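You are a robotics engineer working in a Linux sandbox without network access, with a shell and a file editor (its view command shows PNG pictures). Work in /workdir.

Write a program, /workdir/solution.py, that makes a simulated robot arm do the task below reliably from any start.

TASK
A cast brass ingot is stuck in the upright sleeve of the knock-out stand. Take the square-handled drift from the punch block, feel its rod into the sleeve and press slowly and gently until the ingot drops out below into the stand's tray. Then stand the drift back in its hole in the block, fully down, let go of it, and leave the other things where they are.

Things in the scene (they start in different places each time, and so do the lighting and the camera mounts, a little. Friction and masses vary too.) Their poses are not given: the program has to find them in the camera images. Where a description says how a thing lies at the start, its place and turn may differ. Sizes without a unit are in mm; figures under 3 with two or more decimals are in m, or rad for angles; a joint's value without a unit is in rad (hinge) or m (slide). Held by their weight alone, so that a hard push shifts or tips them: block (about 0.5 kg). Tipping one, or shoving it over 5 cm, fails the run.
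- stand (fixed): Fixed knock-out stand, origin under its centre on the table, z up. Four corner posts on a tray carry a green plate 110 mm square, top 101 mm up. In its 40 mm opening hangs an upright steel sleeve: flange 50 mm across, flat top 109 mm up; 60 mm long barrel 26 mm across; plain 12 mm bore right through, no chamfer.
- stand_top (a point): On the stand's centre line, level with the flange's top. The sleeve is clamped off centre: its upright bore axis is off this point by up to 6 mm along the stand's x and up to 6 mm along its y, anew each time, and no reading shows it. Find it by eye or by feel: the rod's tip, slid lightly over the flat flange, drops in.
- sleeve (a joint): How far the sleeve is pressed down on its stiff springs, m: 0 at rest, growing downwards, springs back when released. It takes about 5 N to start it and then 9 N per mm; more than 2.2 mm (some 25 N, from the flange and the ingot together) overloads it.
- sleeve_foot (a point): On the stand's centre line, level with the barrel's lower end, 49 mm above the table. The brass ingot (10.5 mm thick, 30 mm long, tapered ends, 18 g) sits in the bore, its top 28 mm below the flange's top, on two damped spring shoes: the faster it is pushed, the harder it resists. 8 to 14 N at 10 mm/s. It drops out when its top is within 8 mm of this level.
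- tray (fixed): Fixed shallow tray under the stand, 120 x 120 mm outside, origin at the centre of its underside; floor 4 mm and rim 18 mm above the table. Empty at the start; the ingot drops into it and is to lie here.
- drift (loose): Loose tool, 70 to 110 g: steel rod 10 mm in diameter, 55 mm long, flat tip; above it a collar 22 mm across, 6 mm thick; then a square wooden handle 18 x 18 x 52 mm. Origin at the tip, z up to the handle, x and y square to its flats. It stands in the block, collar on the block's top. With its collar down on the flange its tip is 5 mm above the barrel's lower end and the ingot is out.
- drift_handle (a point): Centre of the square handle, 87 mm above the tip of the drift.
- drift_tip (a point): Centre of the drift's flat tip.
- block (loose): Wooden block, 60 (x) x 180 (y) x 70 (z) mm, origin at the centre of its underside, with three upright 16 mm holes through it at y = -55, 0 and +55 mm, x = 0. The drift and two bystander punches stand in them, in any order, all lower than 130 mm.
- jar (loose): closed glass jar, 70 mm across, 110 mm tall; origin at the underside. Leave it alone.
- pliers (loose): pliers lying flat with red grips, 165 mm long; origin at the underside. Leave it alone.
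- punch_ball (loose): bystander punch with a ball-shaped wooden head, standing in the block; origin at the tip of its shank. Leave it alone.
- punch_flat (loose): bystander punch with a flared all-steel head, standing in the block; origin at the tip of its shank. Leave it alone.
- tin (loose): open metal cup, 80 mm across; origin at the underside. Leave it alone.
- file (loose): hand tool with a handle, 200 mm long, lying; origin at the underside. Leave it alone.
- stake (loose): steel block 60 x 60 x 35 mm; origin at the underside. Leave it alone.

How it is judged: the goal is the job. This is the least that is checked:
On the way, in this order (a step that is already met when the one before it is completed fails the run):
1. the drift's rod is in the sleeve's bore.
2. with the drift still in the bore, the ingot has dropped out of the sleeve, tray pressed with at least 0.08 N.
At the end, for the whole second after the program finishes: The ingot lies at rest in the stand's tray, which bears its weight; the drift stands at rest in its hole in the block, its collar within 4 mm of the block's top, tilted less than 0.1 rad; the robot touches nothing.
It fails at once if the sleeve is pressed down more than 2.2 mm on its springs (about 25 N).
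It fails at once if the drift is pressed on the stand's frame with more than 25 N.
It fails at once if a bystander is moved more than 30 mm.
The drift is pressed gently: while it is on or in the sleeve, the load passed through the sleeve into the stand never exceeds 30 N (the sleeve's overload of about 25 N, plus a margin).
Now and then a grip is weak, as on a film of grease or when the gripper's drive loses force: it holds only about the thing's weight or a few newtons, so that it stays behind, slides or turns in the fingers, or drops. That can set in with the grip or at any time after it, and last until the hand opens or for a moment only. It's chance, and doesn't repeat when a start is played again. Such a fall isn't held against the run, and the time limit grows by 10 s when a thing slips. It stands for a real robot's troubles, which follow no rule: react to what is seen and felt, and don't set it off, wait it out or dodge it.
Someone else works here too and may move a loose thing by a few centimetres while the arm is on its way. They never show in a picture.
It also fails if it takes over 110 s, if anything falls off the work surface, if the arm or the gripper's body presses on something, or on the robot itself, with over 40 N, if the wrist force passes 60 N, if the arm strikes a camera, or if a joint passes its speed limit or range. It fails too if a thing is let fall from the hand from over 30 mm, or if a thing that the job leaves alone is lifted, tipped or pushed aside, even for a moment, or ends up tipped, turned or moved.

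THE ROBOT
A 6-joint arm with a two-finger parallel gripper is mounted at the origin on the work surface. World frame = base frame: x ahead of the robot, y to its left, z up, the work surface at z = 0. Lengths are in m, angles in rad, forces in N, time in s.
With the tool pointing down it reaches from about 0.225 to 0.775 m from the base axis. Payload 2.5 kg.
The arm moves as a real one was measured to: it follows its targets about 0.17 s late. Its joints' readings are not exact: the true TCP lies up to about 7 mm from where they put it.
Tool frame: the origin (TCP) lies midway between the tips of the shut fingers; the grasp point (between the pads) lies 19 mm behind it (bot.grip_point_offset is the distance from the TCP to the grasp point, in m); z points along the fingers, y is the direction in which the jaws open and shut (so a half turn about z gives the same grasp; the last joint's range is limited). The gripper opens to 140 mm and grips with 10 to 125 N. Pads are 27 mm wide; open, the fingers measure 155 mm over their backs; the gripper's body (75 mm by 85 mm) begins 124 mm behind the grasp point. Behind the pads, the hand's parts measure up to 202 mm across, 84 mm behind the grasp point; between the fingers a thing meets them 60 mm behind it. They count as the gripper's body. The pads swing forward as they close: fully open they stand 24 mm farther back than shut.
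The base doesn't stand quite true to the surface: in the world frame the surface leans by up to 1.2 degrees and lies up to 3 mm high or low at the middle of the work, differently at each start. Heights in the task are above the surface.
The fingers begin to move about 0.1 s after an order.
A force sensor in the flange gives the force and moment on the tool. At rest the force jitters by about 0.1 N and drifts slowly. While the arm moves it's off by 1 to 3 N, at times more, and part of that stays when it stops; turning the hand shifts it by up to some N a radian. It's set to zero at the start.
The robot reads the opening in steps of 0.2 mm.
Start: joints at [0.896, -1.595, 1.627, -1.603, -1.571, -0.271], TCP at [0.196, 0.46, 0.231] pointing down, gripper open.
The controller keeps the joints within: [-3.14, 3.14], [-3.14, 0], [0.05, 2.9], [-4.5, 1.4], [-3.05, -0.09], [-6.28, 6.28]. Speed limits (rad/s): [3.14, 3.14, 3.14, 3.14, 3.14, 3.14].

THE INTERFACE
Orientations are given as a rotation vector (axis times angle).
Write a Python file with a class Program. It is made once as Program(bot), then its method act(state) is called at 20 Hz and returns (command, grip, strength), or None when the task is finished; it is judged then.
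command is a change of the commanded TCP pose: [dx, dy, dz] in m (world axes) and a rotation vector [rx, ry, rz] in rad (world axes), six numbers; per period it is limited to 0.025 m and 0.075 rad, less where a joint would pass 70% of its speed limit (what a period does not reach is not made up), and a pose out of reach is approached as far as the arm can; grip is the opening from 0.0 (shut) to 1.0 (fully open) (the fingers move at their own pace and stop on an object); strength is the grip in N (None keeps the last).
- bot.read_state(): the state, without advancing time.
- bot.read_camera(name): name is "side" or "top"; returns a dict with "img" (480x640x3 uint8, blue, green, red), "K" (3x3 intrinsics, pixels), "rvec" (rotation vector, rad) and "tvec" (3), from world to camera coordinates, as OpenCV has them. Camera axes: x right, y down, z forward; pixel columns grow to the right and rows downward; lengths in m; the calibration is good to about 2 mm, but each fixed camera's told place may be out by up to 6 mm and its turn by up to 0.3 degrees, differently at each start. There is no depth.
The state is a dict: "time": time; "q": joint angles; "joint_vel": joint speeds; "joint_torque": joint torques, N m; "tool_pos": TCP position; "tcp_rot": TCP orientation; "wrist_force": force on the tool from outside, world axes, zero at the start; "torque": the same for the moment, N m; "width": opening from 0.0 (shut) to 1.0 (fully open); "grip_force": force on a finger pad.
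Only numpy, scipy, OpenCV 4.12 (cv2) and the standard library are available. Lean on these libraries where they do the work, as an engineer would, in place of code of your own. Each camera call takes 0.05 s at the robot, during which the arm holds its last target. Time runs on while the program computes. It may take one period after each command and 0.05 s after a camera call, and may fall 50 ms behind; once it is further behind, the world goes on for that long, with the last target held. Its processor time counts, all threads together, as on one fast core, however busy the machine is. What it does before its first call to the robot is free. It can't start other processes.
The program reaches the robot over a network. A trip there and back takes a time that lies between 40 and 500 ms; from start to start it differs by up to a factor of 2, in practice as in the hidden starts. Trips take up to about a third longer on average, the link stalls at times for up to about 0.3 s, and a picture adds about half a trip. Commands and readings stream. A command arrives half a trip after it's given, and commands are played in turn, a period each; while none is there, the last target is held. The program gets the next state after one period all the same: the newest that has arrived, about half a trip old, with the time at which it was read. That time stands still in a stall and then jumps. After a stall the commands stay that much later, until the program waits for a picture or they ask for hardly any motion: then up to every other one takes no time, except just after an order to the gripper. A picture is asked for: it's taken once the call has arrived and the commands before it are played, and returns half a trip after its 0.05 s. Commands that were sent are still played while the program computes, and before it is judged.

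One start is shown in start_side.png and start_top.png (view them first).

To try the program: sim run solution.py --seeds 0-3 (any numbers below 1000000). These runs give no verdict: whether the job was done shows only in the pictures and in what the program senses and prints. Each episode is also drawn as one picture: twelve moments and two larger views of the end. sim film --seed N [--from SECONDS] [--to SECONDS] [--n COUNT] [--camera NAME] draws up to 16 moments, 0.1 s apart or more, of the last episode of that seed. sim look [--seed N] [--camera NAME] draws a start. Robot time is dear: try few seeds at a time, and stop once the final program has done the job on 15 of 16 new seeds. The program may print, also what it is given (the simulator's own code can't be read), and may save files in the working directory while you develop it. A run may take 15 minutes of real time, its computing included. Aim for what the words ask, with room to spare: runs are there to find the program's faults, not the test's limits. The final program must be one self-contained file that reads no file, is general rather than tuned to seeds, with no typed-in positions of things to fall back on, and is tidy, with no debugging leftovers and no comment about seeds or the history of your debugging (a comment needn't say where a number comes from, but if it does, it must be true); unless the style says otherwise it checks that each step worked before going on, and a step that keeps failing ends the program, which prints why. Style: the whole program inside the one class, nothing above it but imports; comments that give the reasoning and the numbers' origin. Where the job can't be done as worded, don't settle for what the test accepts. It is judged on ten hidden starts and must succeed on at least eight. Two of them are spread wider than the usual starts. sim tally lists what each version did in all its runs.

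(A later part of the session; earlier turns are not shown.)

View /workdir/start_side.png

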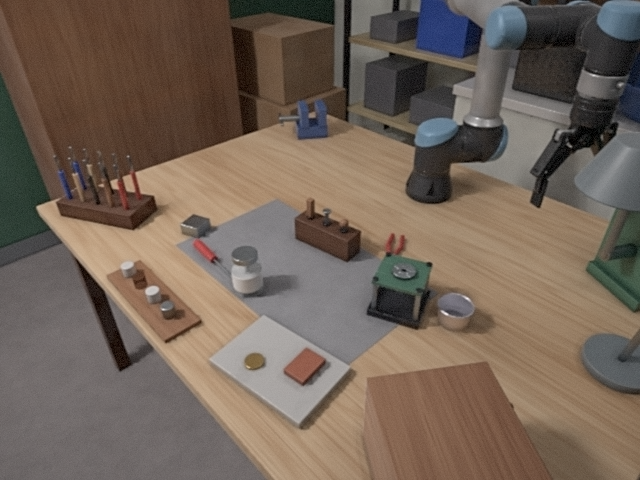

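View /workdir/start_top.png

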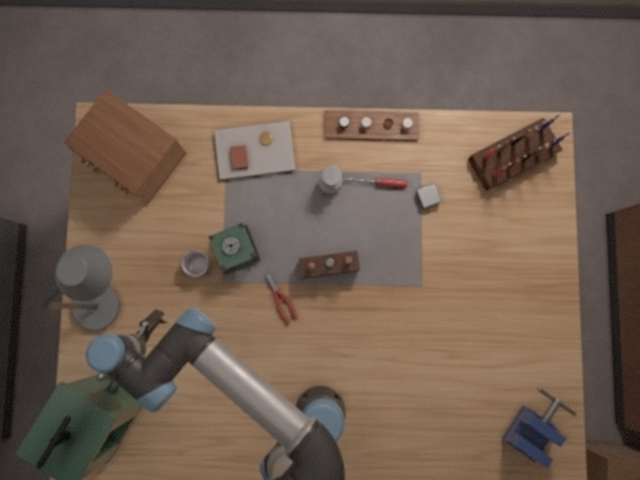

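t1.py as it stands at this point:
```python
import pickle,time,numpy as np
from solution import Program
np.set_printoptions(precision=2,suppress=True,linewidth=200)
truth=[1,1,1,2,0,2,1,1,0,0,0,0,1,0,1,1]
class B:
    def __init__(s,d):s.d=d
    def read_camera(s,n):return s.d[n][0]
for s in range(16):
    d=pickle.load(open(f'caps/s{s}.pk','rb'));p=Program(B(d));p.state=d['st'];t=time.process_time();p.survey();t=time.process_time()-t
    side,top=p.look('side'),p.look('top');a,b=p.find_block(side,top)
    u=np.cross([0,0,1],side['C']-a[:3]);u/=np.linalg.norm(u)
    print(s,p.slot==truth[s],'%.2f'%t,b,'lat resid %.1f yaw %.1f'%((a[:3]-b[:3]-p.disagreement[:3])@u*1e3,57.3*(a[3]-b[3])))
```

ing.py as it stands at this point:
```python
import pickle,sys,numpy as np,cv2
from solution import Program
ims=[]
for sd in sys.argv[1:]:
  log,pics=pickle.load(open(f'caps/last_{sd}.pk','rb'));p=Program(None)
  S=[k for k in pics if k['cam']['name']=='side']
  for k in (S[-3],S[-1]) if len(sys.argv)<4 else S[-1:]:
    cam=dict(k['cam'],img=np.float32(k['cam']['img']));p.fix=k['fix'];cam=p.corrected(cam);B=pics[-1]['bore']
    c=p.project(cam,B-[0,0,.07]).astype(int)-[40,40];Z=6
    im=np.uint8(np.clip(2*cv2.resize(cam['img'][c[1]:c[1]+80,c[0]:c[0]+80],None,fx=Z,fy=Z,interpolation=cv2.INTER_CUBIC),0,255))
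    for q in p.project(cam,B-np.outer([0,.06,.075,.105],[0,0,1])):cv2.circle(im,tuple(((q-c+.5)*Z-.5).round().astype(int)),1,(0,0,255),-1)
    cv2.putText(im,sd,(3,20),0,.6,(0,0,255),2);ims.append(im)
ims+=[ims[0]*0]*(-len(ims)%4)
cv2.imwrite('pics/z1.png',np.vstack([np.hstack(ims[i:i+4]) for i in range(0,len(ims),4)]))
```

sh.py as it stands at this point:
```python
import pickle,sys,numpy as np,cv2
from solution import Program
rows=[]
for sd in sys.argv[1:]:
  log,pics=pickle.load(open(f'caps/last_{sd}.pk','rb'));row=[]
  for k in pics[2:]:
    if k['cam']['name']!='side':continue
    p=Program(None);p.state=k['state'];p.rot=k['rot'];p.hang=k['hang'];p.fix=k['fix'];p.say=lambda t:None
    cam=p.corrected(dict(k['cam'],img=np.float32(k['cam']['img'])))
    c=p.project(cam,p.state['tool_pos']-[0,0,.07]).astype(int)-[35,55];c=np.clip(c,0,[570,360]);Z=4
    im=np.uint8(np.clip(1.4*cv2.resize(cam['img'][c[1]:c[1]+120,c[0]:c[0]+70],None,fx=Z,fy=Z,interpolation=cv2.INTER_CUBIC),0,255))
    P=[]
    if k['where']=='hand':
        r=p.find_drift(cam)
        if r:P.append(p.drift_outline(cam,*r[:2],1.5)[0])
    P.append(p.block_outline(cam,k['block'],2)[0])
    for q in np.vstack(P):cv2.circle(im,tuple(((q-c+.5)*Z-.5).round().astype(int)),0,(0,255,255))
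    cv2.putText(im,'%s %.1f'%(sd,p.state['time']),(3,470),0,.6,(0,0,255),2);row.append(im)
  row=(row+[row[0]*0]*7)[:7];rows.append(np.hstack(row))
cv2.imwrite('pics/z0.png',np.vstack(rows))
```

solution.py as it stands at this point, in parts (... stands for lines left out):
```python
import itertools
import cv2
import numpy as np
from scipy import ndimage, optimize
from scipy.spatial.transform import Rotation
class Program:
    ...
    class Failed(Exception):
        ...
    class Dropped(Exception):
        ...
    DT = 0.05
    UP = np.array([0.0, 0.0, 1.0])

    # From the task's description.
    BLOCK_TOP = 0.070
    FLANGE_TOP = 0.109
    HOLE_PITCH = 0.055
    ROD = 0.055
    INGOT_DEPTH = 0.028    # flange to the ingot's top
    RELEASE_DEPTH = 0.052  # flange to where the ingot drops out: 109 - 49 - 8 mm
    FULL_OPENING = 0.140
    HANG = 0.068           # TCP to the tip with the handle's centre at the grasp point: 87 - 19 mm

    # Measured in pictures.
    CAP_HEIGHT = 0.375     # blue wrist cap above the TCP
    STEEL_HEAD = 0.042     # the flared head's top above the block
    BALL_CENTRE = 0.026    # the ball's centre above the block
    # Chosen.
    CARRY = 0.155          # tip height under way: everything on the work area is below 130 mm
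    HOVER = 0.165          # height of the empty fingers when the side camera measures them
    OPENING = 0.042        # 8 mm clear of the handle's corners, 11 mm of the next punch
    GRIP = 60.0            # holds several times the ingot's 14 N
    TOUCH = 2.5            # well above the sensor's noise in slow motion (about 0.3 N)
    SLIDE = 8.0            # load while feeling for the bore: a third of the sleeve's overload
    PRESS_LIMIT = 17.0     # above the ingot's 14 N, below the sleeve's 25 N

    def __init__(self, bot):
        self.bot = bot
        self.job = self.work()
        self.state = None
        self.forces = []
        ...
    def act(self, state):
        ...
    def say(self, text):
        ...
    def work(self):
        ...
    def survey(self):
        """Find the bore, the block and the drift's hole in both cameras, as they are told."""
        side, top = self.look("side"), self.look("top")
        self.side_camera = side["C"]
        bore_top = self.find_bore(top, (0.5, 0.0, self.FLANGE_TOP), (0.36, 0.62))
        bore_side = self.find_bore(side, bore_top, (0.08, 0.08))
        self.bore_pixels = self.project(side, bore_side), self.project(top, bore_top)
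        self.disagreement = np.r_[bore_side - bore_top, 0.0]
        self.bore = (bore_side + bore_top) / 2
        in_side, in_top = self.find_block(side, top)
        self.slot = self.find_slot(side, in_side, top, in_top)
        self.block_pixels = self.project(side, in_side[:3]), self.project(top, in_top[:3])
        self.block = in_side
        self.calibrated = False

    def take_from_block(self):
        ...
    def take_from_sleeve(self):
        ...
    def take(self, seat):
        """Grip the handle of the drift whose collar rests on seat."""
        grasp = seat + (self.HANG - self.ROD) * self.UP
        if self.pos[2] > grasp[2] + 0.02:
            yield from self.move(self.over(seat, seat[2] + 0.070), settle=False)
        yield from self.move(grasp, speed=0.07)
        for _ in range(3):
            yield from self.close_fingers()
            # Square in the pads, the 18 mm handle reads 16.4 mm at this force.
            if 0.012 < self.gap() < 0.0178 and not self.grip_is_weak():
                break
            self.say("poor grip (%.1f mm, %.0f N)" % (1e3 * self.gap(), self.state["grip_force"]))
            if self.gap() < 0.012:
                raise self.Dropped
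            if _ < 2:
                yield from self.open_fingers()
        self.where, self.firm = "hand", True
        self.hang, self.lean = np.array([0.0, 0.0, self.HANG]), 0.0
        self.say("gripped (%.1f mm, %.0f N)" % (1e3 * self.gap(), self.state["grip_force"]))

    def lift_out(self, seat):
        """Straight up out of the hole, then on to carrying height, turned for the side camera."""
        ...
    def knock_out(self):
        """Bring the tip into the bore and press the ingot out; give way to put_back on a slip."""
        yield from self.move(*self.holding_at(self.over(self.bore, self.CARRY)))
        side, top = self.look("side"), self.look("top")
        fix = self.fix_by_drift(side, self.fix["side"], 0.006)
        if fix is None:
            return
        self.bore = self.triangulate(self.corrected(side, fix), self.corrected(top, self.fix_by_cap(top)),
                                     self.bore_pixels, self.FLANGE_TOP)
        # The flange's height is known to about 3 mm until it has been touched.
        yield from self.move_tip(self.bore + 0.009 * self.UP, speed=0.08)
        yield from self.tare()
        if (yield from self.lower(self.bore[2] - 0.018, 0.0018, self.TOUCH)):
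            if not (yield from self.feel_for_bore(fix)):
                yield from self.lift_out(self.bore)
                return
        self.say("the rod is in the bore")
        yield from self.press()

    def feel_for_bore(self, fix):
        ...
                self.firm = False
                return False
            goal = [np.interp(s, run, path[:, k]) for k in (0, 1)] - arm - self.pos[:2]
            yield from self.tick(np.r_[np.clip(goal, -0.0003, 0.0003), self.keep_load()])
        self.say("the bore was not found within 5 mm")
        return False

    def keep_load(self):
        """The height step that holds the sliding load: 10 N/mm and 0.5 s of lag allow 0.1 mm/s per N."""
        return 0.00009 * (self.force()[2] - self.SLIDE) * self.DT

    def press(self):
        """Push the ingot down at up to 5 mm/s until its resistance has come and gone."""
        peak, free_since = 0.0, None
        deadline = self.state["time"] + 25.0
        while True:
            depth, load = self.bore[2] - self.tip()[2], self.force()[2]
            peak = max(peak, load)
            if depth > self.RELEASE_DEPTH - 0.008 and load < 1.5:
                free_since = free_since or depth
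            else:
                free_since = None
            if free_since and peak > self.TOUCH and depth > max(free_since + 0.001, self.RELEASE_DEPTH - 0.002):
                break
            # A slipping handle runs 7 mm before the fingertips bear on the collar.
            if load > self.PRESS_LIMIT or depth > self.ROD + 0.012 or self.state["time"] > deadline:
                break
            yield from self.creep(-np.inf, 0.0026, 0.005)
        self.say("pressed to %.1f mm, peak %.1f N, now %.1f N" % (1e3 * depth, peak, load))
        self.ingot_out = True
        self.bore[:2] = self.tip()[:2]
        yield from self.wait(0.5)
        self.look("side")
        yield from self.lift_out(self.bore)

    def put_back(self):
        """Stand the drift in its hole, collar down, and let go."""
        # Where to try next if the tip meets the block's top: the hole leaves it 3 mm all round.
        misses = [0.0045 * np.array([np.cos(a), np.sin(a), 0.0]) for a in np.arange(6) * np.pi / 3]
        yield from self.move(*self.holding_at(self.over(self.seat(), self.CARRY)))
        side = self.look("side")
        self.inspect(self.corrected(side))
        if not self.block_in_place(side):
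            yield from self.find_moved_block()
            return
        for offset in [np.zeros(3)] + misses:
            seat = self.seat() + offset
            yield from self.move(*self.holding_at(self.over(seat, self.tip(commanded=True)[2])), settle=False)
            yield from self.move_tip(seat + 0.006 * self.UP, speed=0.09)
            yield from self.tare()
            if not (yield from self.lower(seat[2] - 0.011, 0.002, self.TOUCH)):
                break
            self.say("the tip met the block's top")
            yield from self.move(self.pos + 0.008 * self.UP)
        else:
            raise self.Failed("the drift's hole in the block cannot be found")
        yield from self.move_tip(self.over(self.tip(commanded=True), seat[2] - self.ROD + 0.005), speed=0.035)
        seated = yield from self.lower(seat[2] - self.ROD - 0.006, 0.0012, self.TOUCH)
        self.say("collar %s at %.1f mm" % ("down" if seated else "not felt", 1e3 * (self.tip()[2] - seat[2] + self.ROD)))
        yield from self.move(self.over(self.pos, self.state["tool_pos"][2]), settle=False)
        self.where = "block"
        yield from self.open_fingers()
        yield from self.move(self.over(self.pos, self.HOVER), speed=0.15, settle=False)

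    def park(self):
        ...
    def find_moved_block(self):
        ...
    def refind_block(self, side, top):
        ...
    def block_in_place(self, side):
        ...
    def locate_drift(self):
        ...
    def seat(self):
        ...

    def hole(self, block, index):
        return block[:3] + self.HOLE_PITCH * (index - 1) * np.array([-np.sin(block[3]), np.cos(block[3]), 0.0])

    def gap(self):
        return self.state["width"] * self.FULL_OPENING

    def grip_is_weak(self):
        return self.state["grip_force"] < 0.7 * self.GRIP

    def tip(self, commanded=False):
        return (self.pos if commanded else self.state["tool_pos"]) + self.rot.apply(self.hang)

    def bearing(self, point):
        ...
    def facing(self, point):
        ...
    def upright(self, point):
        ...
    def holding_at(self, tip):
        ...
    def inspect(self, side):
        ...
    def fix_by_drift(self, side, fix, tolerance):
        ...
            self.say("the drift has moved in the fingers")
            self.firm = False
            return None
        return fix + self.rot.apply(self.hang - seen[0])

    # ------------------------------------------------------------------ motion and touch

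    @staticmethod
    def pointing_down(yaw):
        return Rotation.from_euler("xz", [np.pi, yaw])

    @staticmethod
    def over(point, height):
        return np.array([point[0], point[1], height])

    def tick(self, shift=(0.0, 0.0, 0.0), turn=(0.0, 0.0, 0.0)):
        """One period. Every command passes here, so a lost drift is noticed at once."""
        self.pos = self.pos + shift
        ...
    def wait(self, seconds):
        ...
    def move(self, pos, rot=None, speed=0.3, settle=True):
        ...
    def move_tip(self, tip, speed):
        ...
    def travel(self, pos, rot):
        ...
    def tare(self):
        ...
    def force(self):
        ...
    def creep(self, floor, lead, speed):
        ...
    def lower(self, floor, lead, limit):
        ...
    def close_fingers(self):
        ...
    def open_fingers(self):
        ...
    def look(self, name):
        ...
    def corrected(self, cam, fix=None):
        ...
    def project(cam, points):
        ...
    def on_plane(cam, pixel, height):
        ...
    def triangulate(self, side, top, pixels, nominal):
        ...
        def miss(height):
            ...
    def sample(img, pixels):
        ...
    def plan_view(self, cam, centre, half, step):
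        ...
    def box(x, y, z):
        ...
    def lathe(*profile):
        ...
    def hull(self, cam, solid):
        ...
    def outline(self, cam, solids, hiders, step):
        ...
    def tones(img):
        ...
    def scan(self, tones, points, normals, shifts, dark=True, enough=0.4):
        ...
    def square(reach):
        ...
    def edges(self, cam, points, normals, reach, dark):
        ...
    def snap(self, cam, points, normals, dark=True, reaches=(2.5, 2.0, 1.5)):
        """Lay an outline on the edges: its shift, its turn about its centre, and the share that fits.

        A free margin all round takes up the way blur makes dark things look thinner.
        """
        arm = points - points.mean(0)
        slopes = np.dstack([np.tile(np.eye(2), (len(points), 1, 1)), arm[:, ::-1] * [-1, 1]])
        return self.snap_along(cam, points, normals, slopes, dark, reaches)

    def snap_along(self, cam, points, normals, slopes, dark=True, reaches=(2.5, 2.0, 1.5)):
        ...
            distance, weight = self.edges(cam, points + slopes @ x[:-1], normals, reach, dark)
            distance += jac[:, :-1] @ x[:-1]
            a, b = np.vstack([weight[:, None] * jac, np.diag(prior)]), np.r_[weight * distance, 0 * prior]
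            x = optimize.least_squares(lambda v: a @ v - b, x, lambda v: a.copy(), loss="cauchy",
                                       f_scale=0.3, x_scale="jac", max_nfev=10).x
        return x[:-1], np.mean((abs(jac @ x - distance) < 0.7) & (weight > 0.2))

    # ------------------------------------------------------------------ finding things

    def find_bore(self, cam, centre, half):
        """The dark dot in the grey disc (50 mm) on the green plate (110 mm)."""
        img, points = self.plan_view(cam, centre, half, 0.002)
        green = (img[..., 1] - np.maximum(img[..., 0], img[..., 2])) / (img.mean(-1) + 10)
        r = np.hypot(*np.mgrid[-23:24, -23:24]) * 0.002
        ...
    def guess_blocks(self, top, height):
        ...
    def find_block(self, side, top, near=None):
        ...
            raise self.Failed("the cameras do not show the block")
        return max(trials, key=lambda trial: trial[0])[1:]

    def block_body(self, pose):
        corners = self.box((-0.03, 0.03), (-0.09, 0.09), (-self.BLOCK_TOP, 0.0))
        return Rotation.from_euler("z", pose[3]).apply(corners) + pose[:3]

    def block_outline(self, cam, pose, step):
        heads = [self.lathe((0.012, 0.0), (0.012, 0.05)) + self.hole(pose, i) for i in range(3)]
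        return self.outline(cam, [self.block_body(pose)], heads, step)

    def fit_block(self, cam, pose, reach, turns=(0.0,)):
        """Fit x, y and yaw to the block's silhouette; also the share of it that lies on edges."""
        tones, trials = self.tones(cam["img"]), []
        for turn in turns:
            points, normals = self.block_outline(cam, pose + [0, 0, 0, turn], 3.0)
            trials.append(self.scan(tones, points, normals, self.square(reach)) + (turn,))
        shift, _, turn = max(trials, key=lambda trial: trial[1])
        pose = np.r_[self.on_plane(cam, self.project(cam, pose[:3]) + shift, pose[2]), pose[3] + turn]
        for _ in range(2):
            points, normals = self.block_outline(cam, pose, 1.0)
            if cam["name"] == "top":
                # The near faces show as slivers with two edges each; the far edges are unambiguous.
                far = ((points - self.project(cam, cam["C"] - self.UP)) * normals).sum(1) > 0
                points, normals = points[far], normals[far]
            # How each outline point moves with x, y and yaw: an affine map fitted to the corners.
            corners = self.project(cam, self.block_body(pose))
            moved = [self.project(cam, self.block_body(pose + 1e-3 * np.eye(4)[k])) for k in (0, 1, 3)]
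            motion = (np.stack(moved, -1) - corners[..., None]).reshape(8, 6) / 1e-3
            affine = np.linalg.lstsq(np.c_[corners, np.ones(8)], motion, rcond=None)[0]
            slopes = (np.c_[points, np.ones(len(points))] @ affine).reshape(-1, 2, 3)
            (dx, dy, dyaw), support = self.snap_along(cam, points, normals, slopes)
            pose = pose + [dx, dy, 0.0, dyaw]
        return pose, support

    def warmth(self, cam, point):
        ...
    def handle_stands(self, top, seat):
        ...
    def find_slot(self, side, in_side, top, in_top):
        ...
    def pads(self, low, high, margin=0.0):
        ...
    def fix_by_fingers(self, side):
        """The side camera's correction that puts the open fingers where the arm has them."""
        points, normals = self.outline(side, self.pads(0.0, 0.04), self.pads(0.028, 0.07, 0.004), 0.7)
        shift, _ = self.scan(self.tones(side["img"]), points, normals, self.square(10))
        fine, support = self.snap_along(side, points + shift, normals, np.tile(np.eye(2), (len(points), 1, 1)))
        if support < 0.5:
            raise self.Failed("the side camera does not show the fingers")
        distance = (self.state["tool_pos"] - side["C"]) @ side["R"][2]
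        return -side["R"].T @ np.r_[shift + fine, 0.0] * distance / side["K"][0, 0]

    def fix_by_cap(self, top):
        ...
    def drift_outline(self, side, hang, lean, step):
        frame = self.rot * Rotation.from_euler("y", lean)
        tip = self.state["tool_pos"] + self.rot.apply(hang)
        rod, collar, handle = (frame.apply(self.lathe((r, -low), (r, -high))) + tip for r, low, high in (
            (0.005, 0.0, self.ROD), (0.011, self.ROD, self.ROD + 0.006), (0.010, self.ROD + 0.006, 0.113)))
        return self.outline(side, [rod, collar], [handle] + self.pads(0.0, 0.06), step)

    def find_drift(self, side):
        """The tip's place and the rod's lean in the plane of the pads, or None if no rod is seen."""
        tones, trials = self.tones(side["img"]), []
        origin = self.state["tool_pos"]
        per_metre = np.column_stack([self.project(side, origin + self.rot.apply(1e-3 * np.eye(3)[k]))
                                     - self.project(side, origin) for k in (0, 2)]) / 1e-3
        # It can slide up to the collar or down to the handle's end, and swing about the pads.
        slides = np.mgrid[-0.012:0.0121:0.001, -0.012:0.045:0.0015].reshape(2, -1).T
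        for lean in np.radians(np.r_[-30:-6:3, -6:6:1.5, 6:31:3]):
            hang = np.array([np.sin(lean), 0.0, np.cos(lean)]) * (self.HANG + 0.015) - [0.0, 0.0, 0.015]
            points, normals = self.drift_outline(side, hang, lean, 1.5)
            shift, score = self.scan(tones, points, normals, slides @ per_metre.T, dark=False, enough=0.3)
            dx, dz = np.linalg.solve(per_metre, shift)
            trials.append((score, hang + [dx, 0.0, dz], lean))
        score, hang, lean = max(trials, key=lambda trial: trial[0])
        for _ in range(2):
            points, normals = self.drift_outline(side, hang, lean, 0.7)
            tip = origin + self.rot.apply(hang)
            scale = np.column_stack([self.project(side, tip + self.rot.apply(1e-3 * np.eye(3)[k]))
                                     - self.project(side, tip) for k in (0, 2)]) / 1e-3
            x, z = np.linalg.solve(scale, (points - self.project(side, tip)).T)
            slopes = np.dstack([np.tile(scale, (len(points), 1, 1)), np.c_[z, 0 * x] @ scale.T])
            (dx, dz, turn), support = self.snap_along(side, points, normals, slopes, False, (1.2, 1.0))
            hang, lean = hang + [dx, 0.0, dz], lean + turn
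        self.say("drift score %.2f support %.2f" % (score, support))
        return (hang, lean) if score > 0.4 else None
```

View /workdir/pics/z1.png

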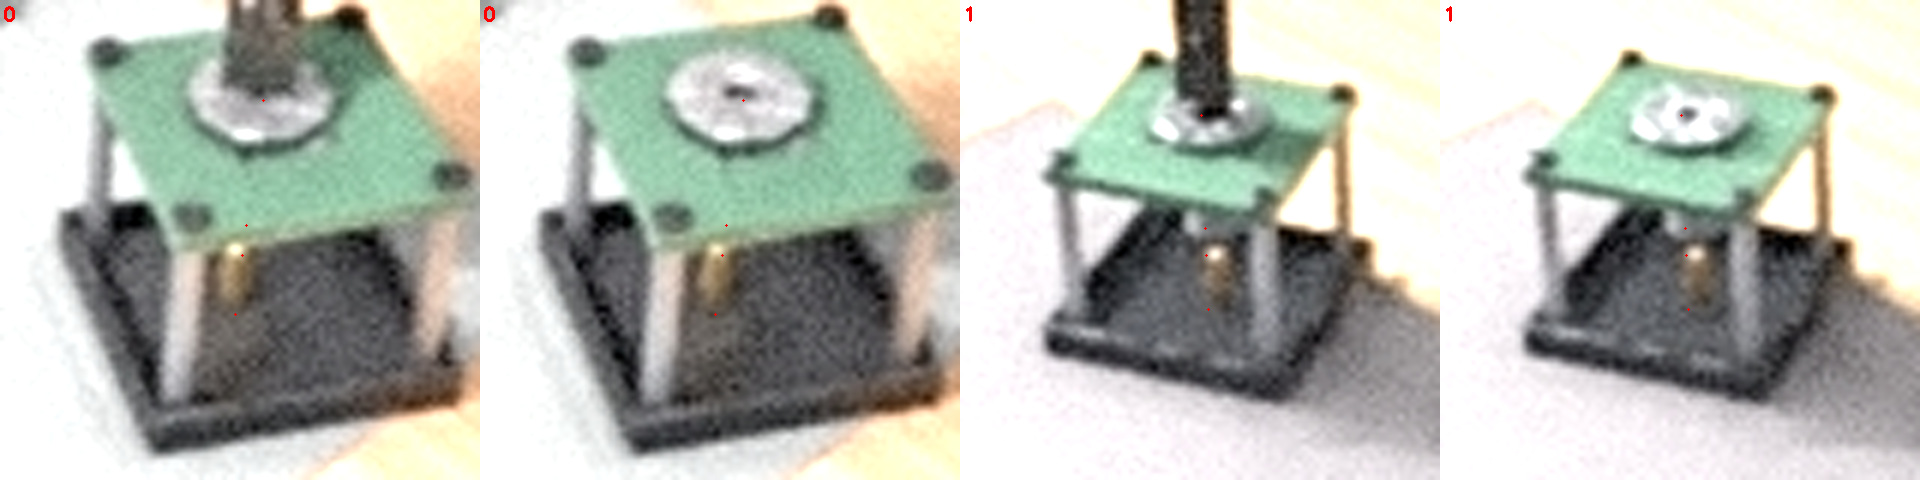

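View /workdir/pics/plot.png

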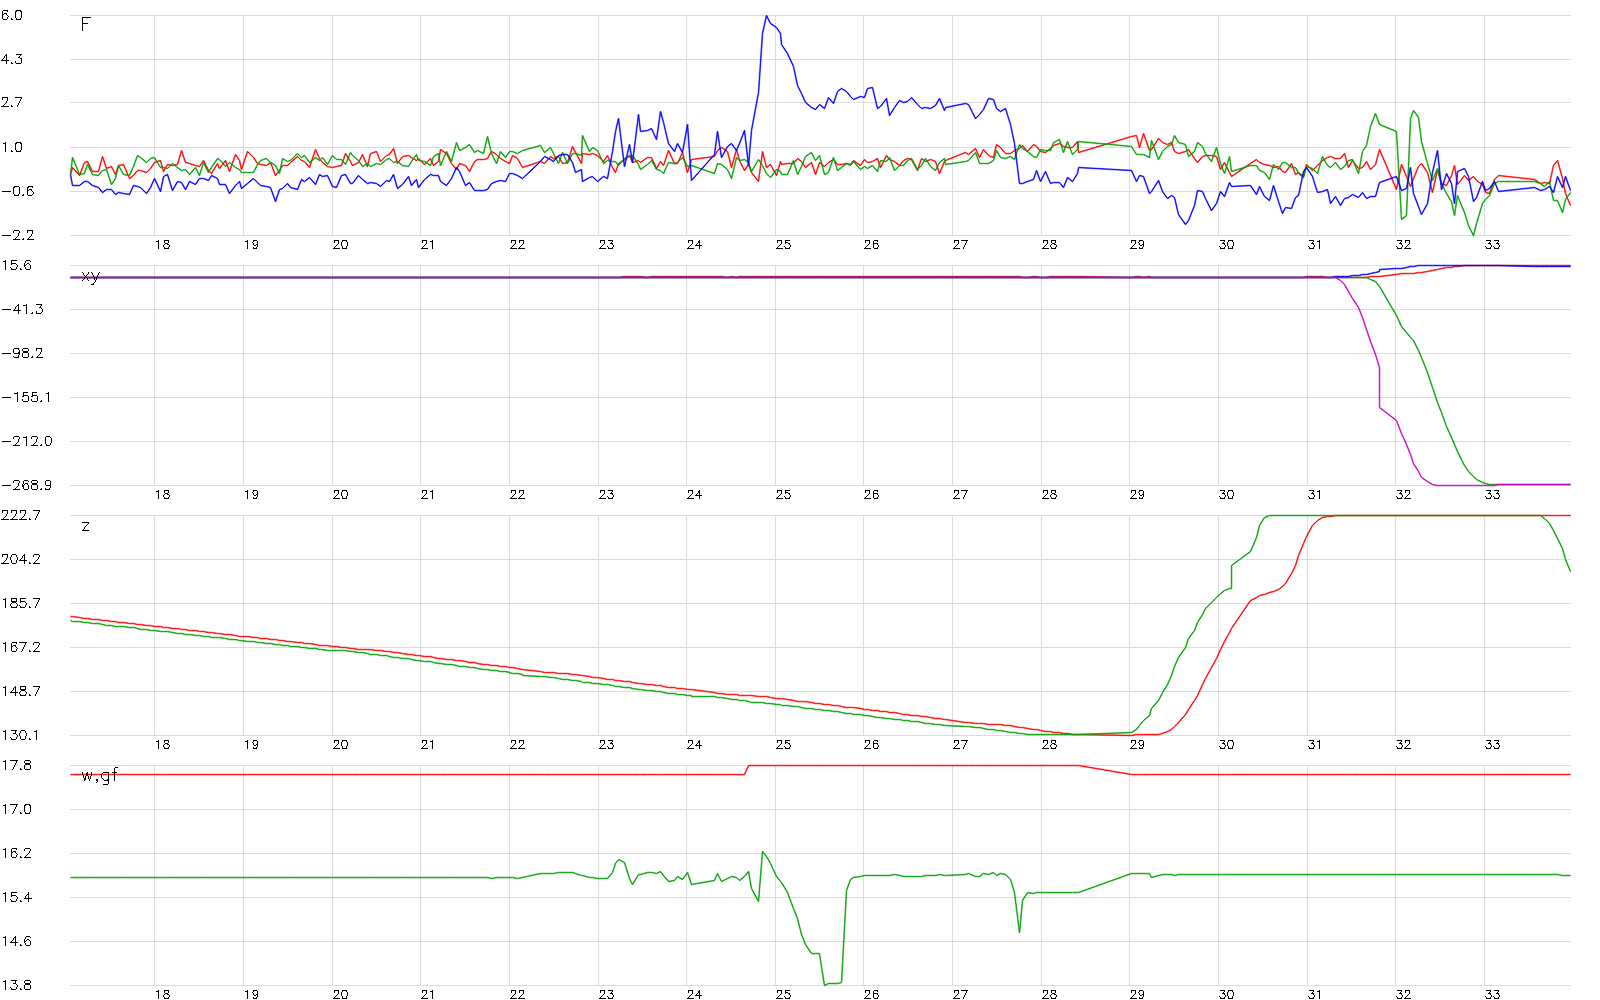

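```bash
cd /workdir; python3 - <<'E'
s=open('solution.py').read()
def sub(a,b,new):
    global s
    i=s.index(a);j=s.index(b,i);s=s[:i]+new+s[j:]
def rep(a,b):
    global s
    assert a in s,a
    s=s.replace(a,b)
sub("    def scan(","    @staticmethod\n    def square",'''    def contrast(self, tones, pixels, normals):
        step = self.sample(tones, pixels + 1.3 * normals) - self.sample(tones, pixels - 1.3 * normals)
        return np.sqrt(np.einsum("...k,...k", step, step))

    def scan(self, tones, points, normals, reach):
        """The whole-pixel shift that lays most of an outline on edges, and its score."""
        shifts = np.mgrid[-reach:reach + 1, -reach:reach + 1].reshape(2, -1).T
        score = np.minimum(self.contrast(tones, shifts[:, None] + points, normals), 0.3).mean(1)
        return shifts[score.argmax()], score.max()

''')
sub("    @staticmethod\n    def square","    # ------------------------------------------------------------------ finding things",'''    def edges(self, cam, points, normals, reach):
        """Distance along each normal to the strongest edge, to a fraction of a pixel, and its weight."""
        s = np.arange(-reach - 1, reach + 1.01, 0.25)
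        profile = self.sample(cam["img"], points[:, None] + s[:, None] * normals[:, None])
        profile = ndimage.gaussian_filter1d(profile, 1.5, axis=0)
        step, s = profile[:, 8:] - profile[:, :-8], s[4:-4]
        grey = step.mean(-1, keepdims=True)
        # Colour counts threefold: wood against a shadow differs in little else.
        strength = np.linalg.norm(grey + 3 * (step - grey), axis=-1)
        weight = np.minimum(2 * strength.max(1) / (profile.mean((1, 2)) + 15), 1.0)
        strength *= abs(s - s[strength.argmax(1), None]) < 1.3
        crest = np.clip(strength - 0.6 * strength.max(1, keepdims=True), 0, None) + 1e-9
        return (crest * s).sum(1) / crest.sum(1), weight

    def snap(self, cam, points, normals, slopes, reaches=(2.0, 1.5, 1.2)):
        """Lay an outline on the edges: the change of its parameters, and the share of it that fits.

        slopes tell how each point moves in the picture with each parameter. A free margin all
        round takes up the way blur makes dark things look thinner.
        """
        jac = np.c_[np.einsum("ni,nim->nm", normals, slopes), np.ones(len(points))]
        x = np.zeros(jac.shape[1])
        prior = np.r_[np.full(len(x) - 1, 1e-3), 1.0]
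        for reach in reaches:
            distance, weight = self.edges(cam, points + slopes @ x[:-1], normals, reach)
            distance += jac[:, :-1] @ x[:-1]
            a, b = np.vstack([weight[:, None] * jac, np.diag(prior)]), np.r_[weight * distance, 0 * prior]
            x = optimize.least_squares(lambda v: a @ v - b, x, lambda v: a.copy(), loss="cauchy",
                                       f_scale=0.3, x_scale="jac", max_nfev=10).x
        return x[:-1], np.mean((abs(jac @ x - distance) < 0.7) & (weight > 0.3))

''')
rep("self.square(reach))","reach)");rep("self.square(10))","10)");rep("self.snap_along(","self.snap(")
sub("    def block_outline","    def fit_block",'''    def block_outline(self, cam, pose, step):
        """The rims of the faces turned to the camera; from above, the sides are mere slivers."""
        heads = [self.lathe((0.012, 0.0), (0.012, 0.045)) + self.hole(pose, i) for i in range(3)]
        corners = self.block_body(pose).reshape(2, 2, 2, 3)
        centre, rims = corners.mean((0, 1, 2)), []
        for axis, end in itertools.product((0, 1, 2) if cam["name"] == "side" else (2,), (0, 1)):
            face = corners.take(end, axis).reshape(4, 3)
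            outward, towards = face.mean(0) - centre, cam["C"] - face.mean(0)
            if outward @ towards > 0.1 * np.linalg.norm(outward) * np.linalg.norm(towards):
                rims.append(self.outline(cam, [face], heads, step))
        return [np.vstack(part) for part in zip(*rims)]

''')
rep("Fit x, y and yaw to the block's silhouette; also the share of it that lies on edges.","Fit x, y and yaw to the block's edges; also the share of them that the picture bears out.")
rep("# The near faces show as slivers with two edges each; the far edges are unambiguous.","# Beside the near edges run those of the slivers; the far ones are unambiguous.")
sub("    def find_drift","        for _ in range(2):\n            points, normals = self.drift_outline",'''    def find_drift(self, side):
        """The tip's place and the rod's lean in the plane of the pads, or None if no rod is seen."""
        tones, trials = self.tones(side["img"]), []
        novel = tones - self.backdrop   # edges that were there from the start are not the drift's
        origin = self.state["tool_pos"]
        per_metre = np.column_stack([self.project(side, origin + self.rot.apply(1e-3 * np.eye(3)[k]))
                                     - self.project(side, origin) for k in (0, 2)]) / 1e-3
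        # It can slide up to the collar or down to the handle's end, and swing about the pads.
        slides = np.mgrid[-0.010:0.0101:0.001, -0.012:0.045:0.0015].reshape(2, -1).T
        for lean in self.lean + np.radians(np.r_[-30:-6:3, -6:6:1.5, 6:31:3]):
            hang = np.array([np.sin(lean), 0.0, np.cos(lean)]) * (self.HANG + 0.015) - [0.0, 0.0, 0.015]
            points, normals = self.drift_outline(side, hang, lean, 1.5)
            at = (slides @ per_metre.T)[:, None] + points
            strength = np.minimum(self.contrast(tones, at, normals), self.contrast(novel, at, normals))
            hangs = hang + np.insert(slides, 1, 0.0, axis=1)
            # In doubt, it has not moved.
            score = (np.sqrt(np.minimum(strength / 0.4, 1.0)).mean(1) - 0.2 * abs(lean - self.lean)
                     - 2.0 * np.linalg.norm(hangs - self.hang, axis=1))
            trials.append((score.max(), hangs[score.argmax()], lean))
        score, hang, lean = max(trials, key=lambda trial: trial[0])
''')
rep("slopes, False, (1.2, 1.0))","slopes, (1.2, 1.0))")
rep('''        self.side_camera = side["C"]
''','''        self.side_camera, self.backdrop = side["C"], self.tones(side["img"])
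''')
sub("        for _ in range(3):\n            yield from self.close_fingers()","        self.where, self.firm = \"hand\", True",'''        yield from self.close_fingers()
        turn = 0.0
        for _ in range(3):
            if self.gap() < 0.012:
                raise self.Dropped
            skew = self.skew()
            if skew < np.radians(6) and not self.grip_is_weak():
                break
            self.say("gripping again (%.1f mm, %.0f N)" % (1e3 * self.gap(), self.state["grip_force"]))
            # The width tells how far the handle is turned but not which way: try one, then the other.
            turn = 0.0 if skew < np.radians(6) else -skew if turn > 0 else skew
            yield from self.open_fingers()
            yield from self.move(grasp, Rotation.from_euler("z", turn) * self.rot, settle=False)
            yield from self.close_fingers()
''')
rep('''    def grip_is_weak(self):''','''    def skew(self):
        """How far the handle is turned in the pads; friction can hold it so, on two of its edges."""
        if self.grip_is_weak():
            return 0.0
        # Square, the 18 mm handle reads 16.4 mm at full grip; turned, it spans 18 (cos + sin).
        span = np.clip((self.gap() + 0.0016) / 0.018, 1.0, np.sqrt(2))
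        return np.arcsin(span / np.sqrt(2)) - np.pi / 4

    def grip_is_weak(self):''')
sub("        if (yield from self.lower(self.bore[2] - 0.018","    def keep_load",'''        if (yield from self.lower(self.bore[2] - 0.014, 0.0018, self.TOUCH)):
            if not (yield from self.feel_for_bore(fix)):
                self.firm = False
                yield from self.lift_out(self.bore)
                return
        self.say("the rod is in the bore")
        yield from self.press()

    def feel_for_bore(self, fix):
        """The tip has met the flange. Knowing its height, the side camera alone places the bore."""
        yield from self.move(self.state["tool_pos"] + 0.0008 * self.UP, settle=True)
        side = self.corrected(self.look("side"), fix)
        seen = self.find_drift(side)
        if seen is None or abs(seen[1] - self.lean) > np.radians(3):
            self.say("the drift has turned in the fingers")
            return False
        self.firm = np.linalg.norm(seen[0] - self.hang) < 0.003
        self.hang = seen[0]
        level = self.tip()[2] - 0.0008
        self.say("touched the flange %.1f mm from the expected height" % (1e3 * (level - self.bore[2])))
        self.bore = self.on_plane(side, self.bore_pixels[0], level)
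        self.say("bore seen %s mm away" % np.round(1e3 * (self.bore - self.tip())[:2], 1))
        yield from self.move_tip(self.bore + 0.0008 * self.UP, speed=0.02)
        if not (yield from self.lower(level - 0.011, 0.0016, self.TOUCH)):
            return True
        if not self.firm or self.grip_is_weak():
            self.say("the grip is too weak to slide the tip")
            return False
        return (yield from self.spiral())

    def spiral(self):
        """Slide the tip over the flange, lightly loaded, until it drops into the bore."""
        for _ in range(14):
            yield from self.tick(self.keep_load() * self.UP)
        # Turns 1.3 mm apart cannot miss the 2 mm wide patch in which the rod fits.
        angle = np.linspace(0, 4 * 2 * np.pi, 400)
        path = self.pos[:2] + (0.0013 * angle / (2 * np.pi))[:, None] * np.c_[np.cos(angle), np.sin(angle)]
        run = np.r_[0, np.cumsum(np.linalg.norm(np.diff(path, axis=0), axis=1))]
        for s in np.arange(0, run[-1], 0.0035 * self.DT):
            force = self.force()
            if force[2] < 0.4 * self.SLIDE or np.hypot(*force[:2]) > 0.8 * self.SLIDE:
                # The commands have run on meanwhile: go back to where it was felt.
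                yield from self.move(np.r_[self.state["tool_pos"][:2], self.pos[2]], settle=False)
                yield from self.wait(0.4)
                if not (yield from self.lower(self.bore[2] - 0.011, 0.0016, 0.75 * self.SLIDE)):
                    self.say("dropped in %s mm from where it was seen" % np.round(1e3 * (self.tip() - self.bore)[:2], 1))
                    return True
            # The sleeve gives 0.3 mm at this load; much more is the handle sliding between the pads.
            if self.bore[2] - self.tip()[2] > 0.003:
                self.say("the drift slides in the fingers")
                return False
            goal = [np.interp(s, run, path[:, k]) for k in (0, 1)] - self.pos[:2]
            yield from self.tick(np.r_[np.clip(goal, -0.0003, 0.0003), self.keep_load()])
        self.say("the bore was not found within 5 mm")
        return False

''')
sub("    def press(self)","    def put_back",'''    def press(self):
        """Push the ingot down until the collar lands on the flange; then the ingot must be out."""
        # 5 mm/s takes about 3 N, with a first peak of 7 N. The last 7 mm go at half that pace.
        yield from self.lower(self.bore[2] - self.ROD + 0.007, 0.0022, self.PRESS_LIMIT)
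        # A slipping handle runs 7 mm before the fingertips bear on the collar.
        landed = yield from self.lower(self.bore[2] - self.ROD - 0.014, 0.0013, self.SLIDE)
        depth = self.bore[2] - self.tip()[2]
        self.ingot_out = landed and depth > self.ROD - 0.006
        self.say("%s at a depth of %.1f mm" % ("collar on the flange" if self.ingot_out else "press failed", 1e3 * depth))
        self.bore[:2] = self.tip()[:2]
        yield from self.move(self.over(self.pos, self.state["tool_pos"][2] + 0.0005), settle=False)
        if self.ingot_out and (self.grip_is_weak() or depth > self.ROD + 0.005):
            self.where = "sleeve"
            yield from self.open_fingers()
            yield from self.take(self.bore)
        self.firm = False
        yield from self.lift_out(self.bore)

''')
rep("PRESS_LIMIT = 17.0     # above the ingot's 14 N, below the sleeve's 25 N","PRESS_LIMIT = 12.0     # the lag adds up to 8 N, and the sleeve is overloaded at 25 N")
rep("    RELEASE_DEPTH = 0.052  # flange to where the ingot drops out: 109 - 49 - 8 mm\n","")
rep("    INGOT_DEPTH = 0.028    # flange to the ingot's top\n","")
rep("seat[2] - self.ROD - 0.006, 0.0012","seat[2] - self.ROD - 0.012, 0.0012")
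open('solution.py','w').write(s)
E
sed -i 's/p.say=lambda t:None/p.say=lambda t:print(sd,t);p.backdrop=p.tones(np.float32(pics[0]["cam"]["img"]))/; s/P.append(p.block_outline(cam,k\[.block.\],2)\[0\])/P.append(p.block_outline(cam,p.fit_block(cam,k["block"],4)[0],2)[0])/' sh.py; python3 sh.py 2
cat >> t1.py <<'E'
    f=p.fit_block(side,a,4)[1],p.fit_block(top,b,4)[1]
    print('   support',np.array(f),[round(p.fit_block(side,a+d,4)[1],2) for d in([0,.03,0,0],[.03,0,0,0],[-.02,-.03,0,0])])
    c=p.project(side,a[:3]).astype(int)-[48,36];im=np.uint8(np.clip(1.5*cv2.resize(side['img'][c[1]:c[1]+96,c[0]:c[0]+96],None,fx=4,fy=4,interpolation=cv2.INTER_CUBIC),0,255))
    for q in p.block_outline(side,a,2)[0]:cv2.circle(im,tuple(((q-c+.5)*4-.5).round().astype(int)),0,(0,255,255))
    ims.append(im)
cv2.imwrite('pics/z1.png',np.vstack([np.hstack(ims[i:i+4]) for i in range(0,16,4)]))
E
sed -i '1s/.*/import pickle,time,cv2,numpy as np;ims=[]/' t1.py; python3 t1.py
```

View /workdir/pics/z1.png

View /workdir/pics/z0.png

```text
2 drift score 0.92 support 1.00
2 drift score 0.76 support 0.97
2 drift score 0.95 support 1.00
2 drift score 0.93 support 1.00
2 drift score 0.75 support 1.00
2 drift score 0.97 support 1.00
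2 drift score 0.93 support 1.00
2 drift score 0.68 support 0.90
2 drift score 0.94 support 1.00
0 True 0.18 [ 0.54 -0.03  0.07  0.14] lat resid -2.9 yaw -0.2
   support [0.83 1.  ] [np.float64(0.84), np.float64(0.24), np.float64(0.81)]
1 True 0.59 [ 0.47  0.31  0.07 -0.05] lat resid 1.0 yaw -0.2
   support [0.72 1.  ] [np.float64(0.49), np.float64(0.61), np.float64(0.4)]
2 True 0.53 [ 0.59 -0.19  0.07 -0.28] lat resid -0.7 yaw 0.9
   support [0.78 0.95] [np.float64(0.77), np.float64(0.28), np.float64(0.78)]
3 True 0.15 [ 0.47  0.2   0.07 -0.2 ] lat resid -0.8 yaw -0.5
   support [0.86 1.  ] [np.float64(0.63), np.float64(0.38), np.float64(0.59)]
4 True 0.14 [ 0.5  -0.26  0.07 -0.19] lat resid -1.5 yaw -0.0
   support [0.97 1.  ] [np.float64(0.98), np.float64(0.23), np.float64(0.98)]
5 True 0.18 [ 0.52  0.27  0.07 -0.28] lat resid 0.2 yaw -0.1
   support [0.8 1. ] [np.float64(0.58), np.float64(0.39), np.float64(0.55)]
Traceback (most recent call last):
  File "/workdir/t1.py", line 9, in <module>
    d=pickle.load(open(f'caps/s{s}.pk','rb'));p=Program(B(d));p.state=d['st'];t=time.process_time();p.survey();t=time.process_time()-t
                                                                                                    ~~~~~~~~^^
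  File "/workdir/solution.py", line 126, in survey
    in_side, in_top = self.find_block(side, top)
                      ~~~~~~~~~~~~~~~^^^^^^^^^^^
  File "/workdir/solution.py", line 700, in find_block
    raise self.Failed("the cameras do not show the block")
solution.Program.Failed: the cameras do not show the block
```

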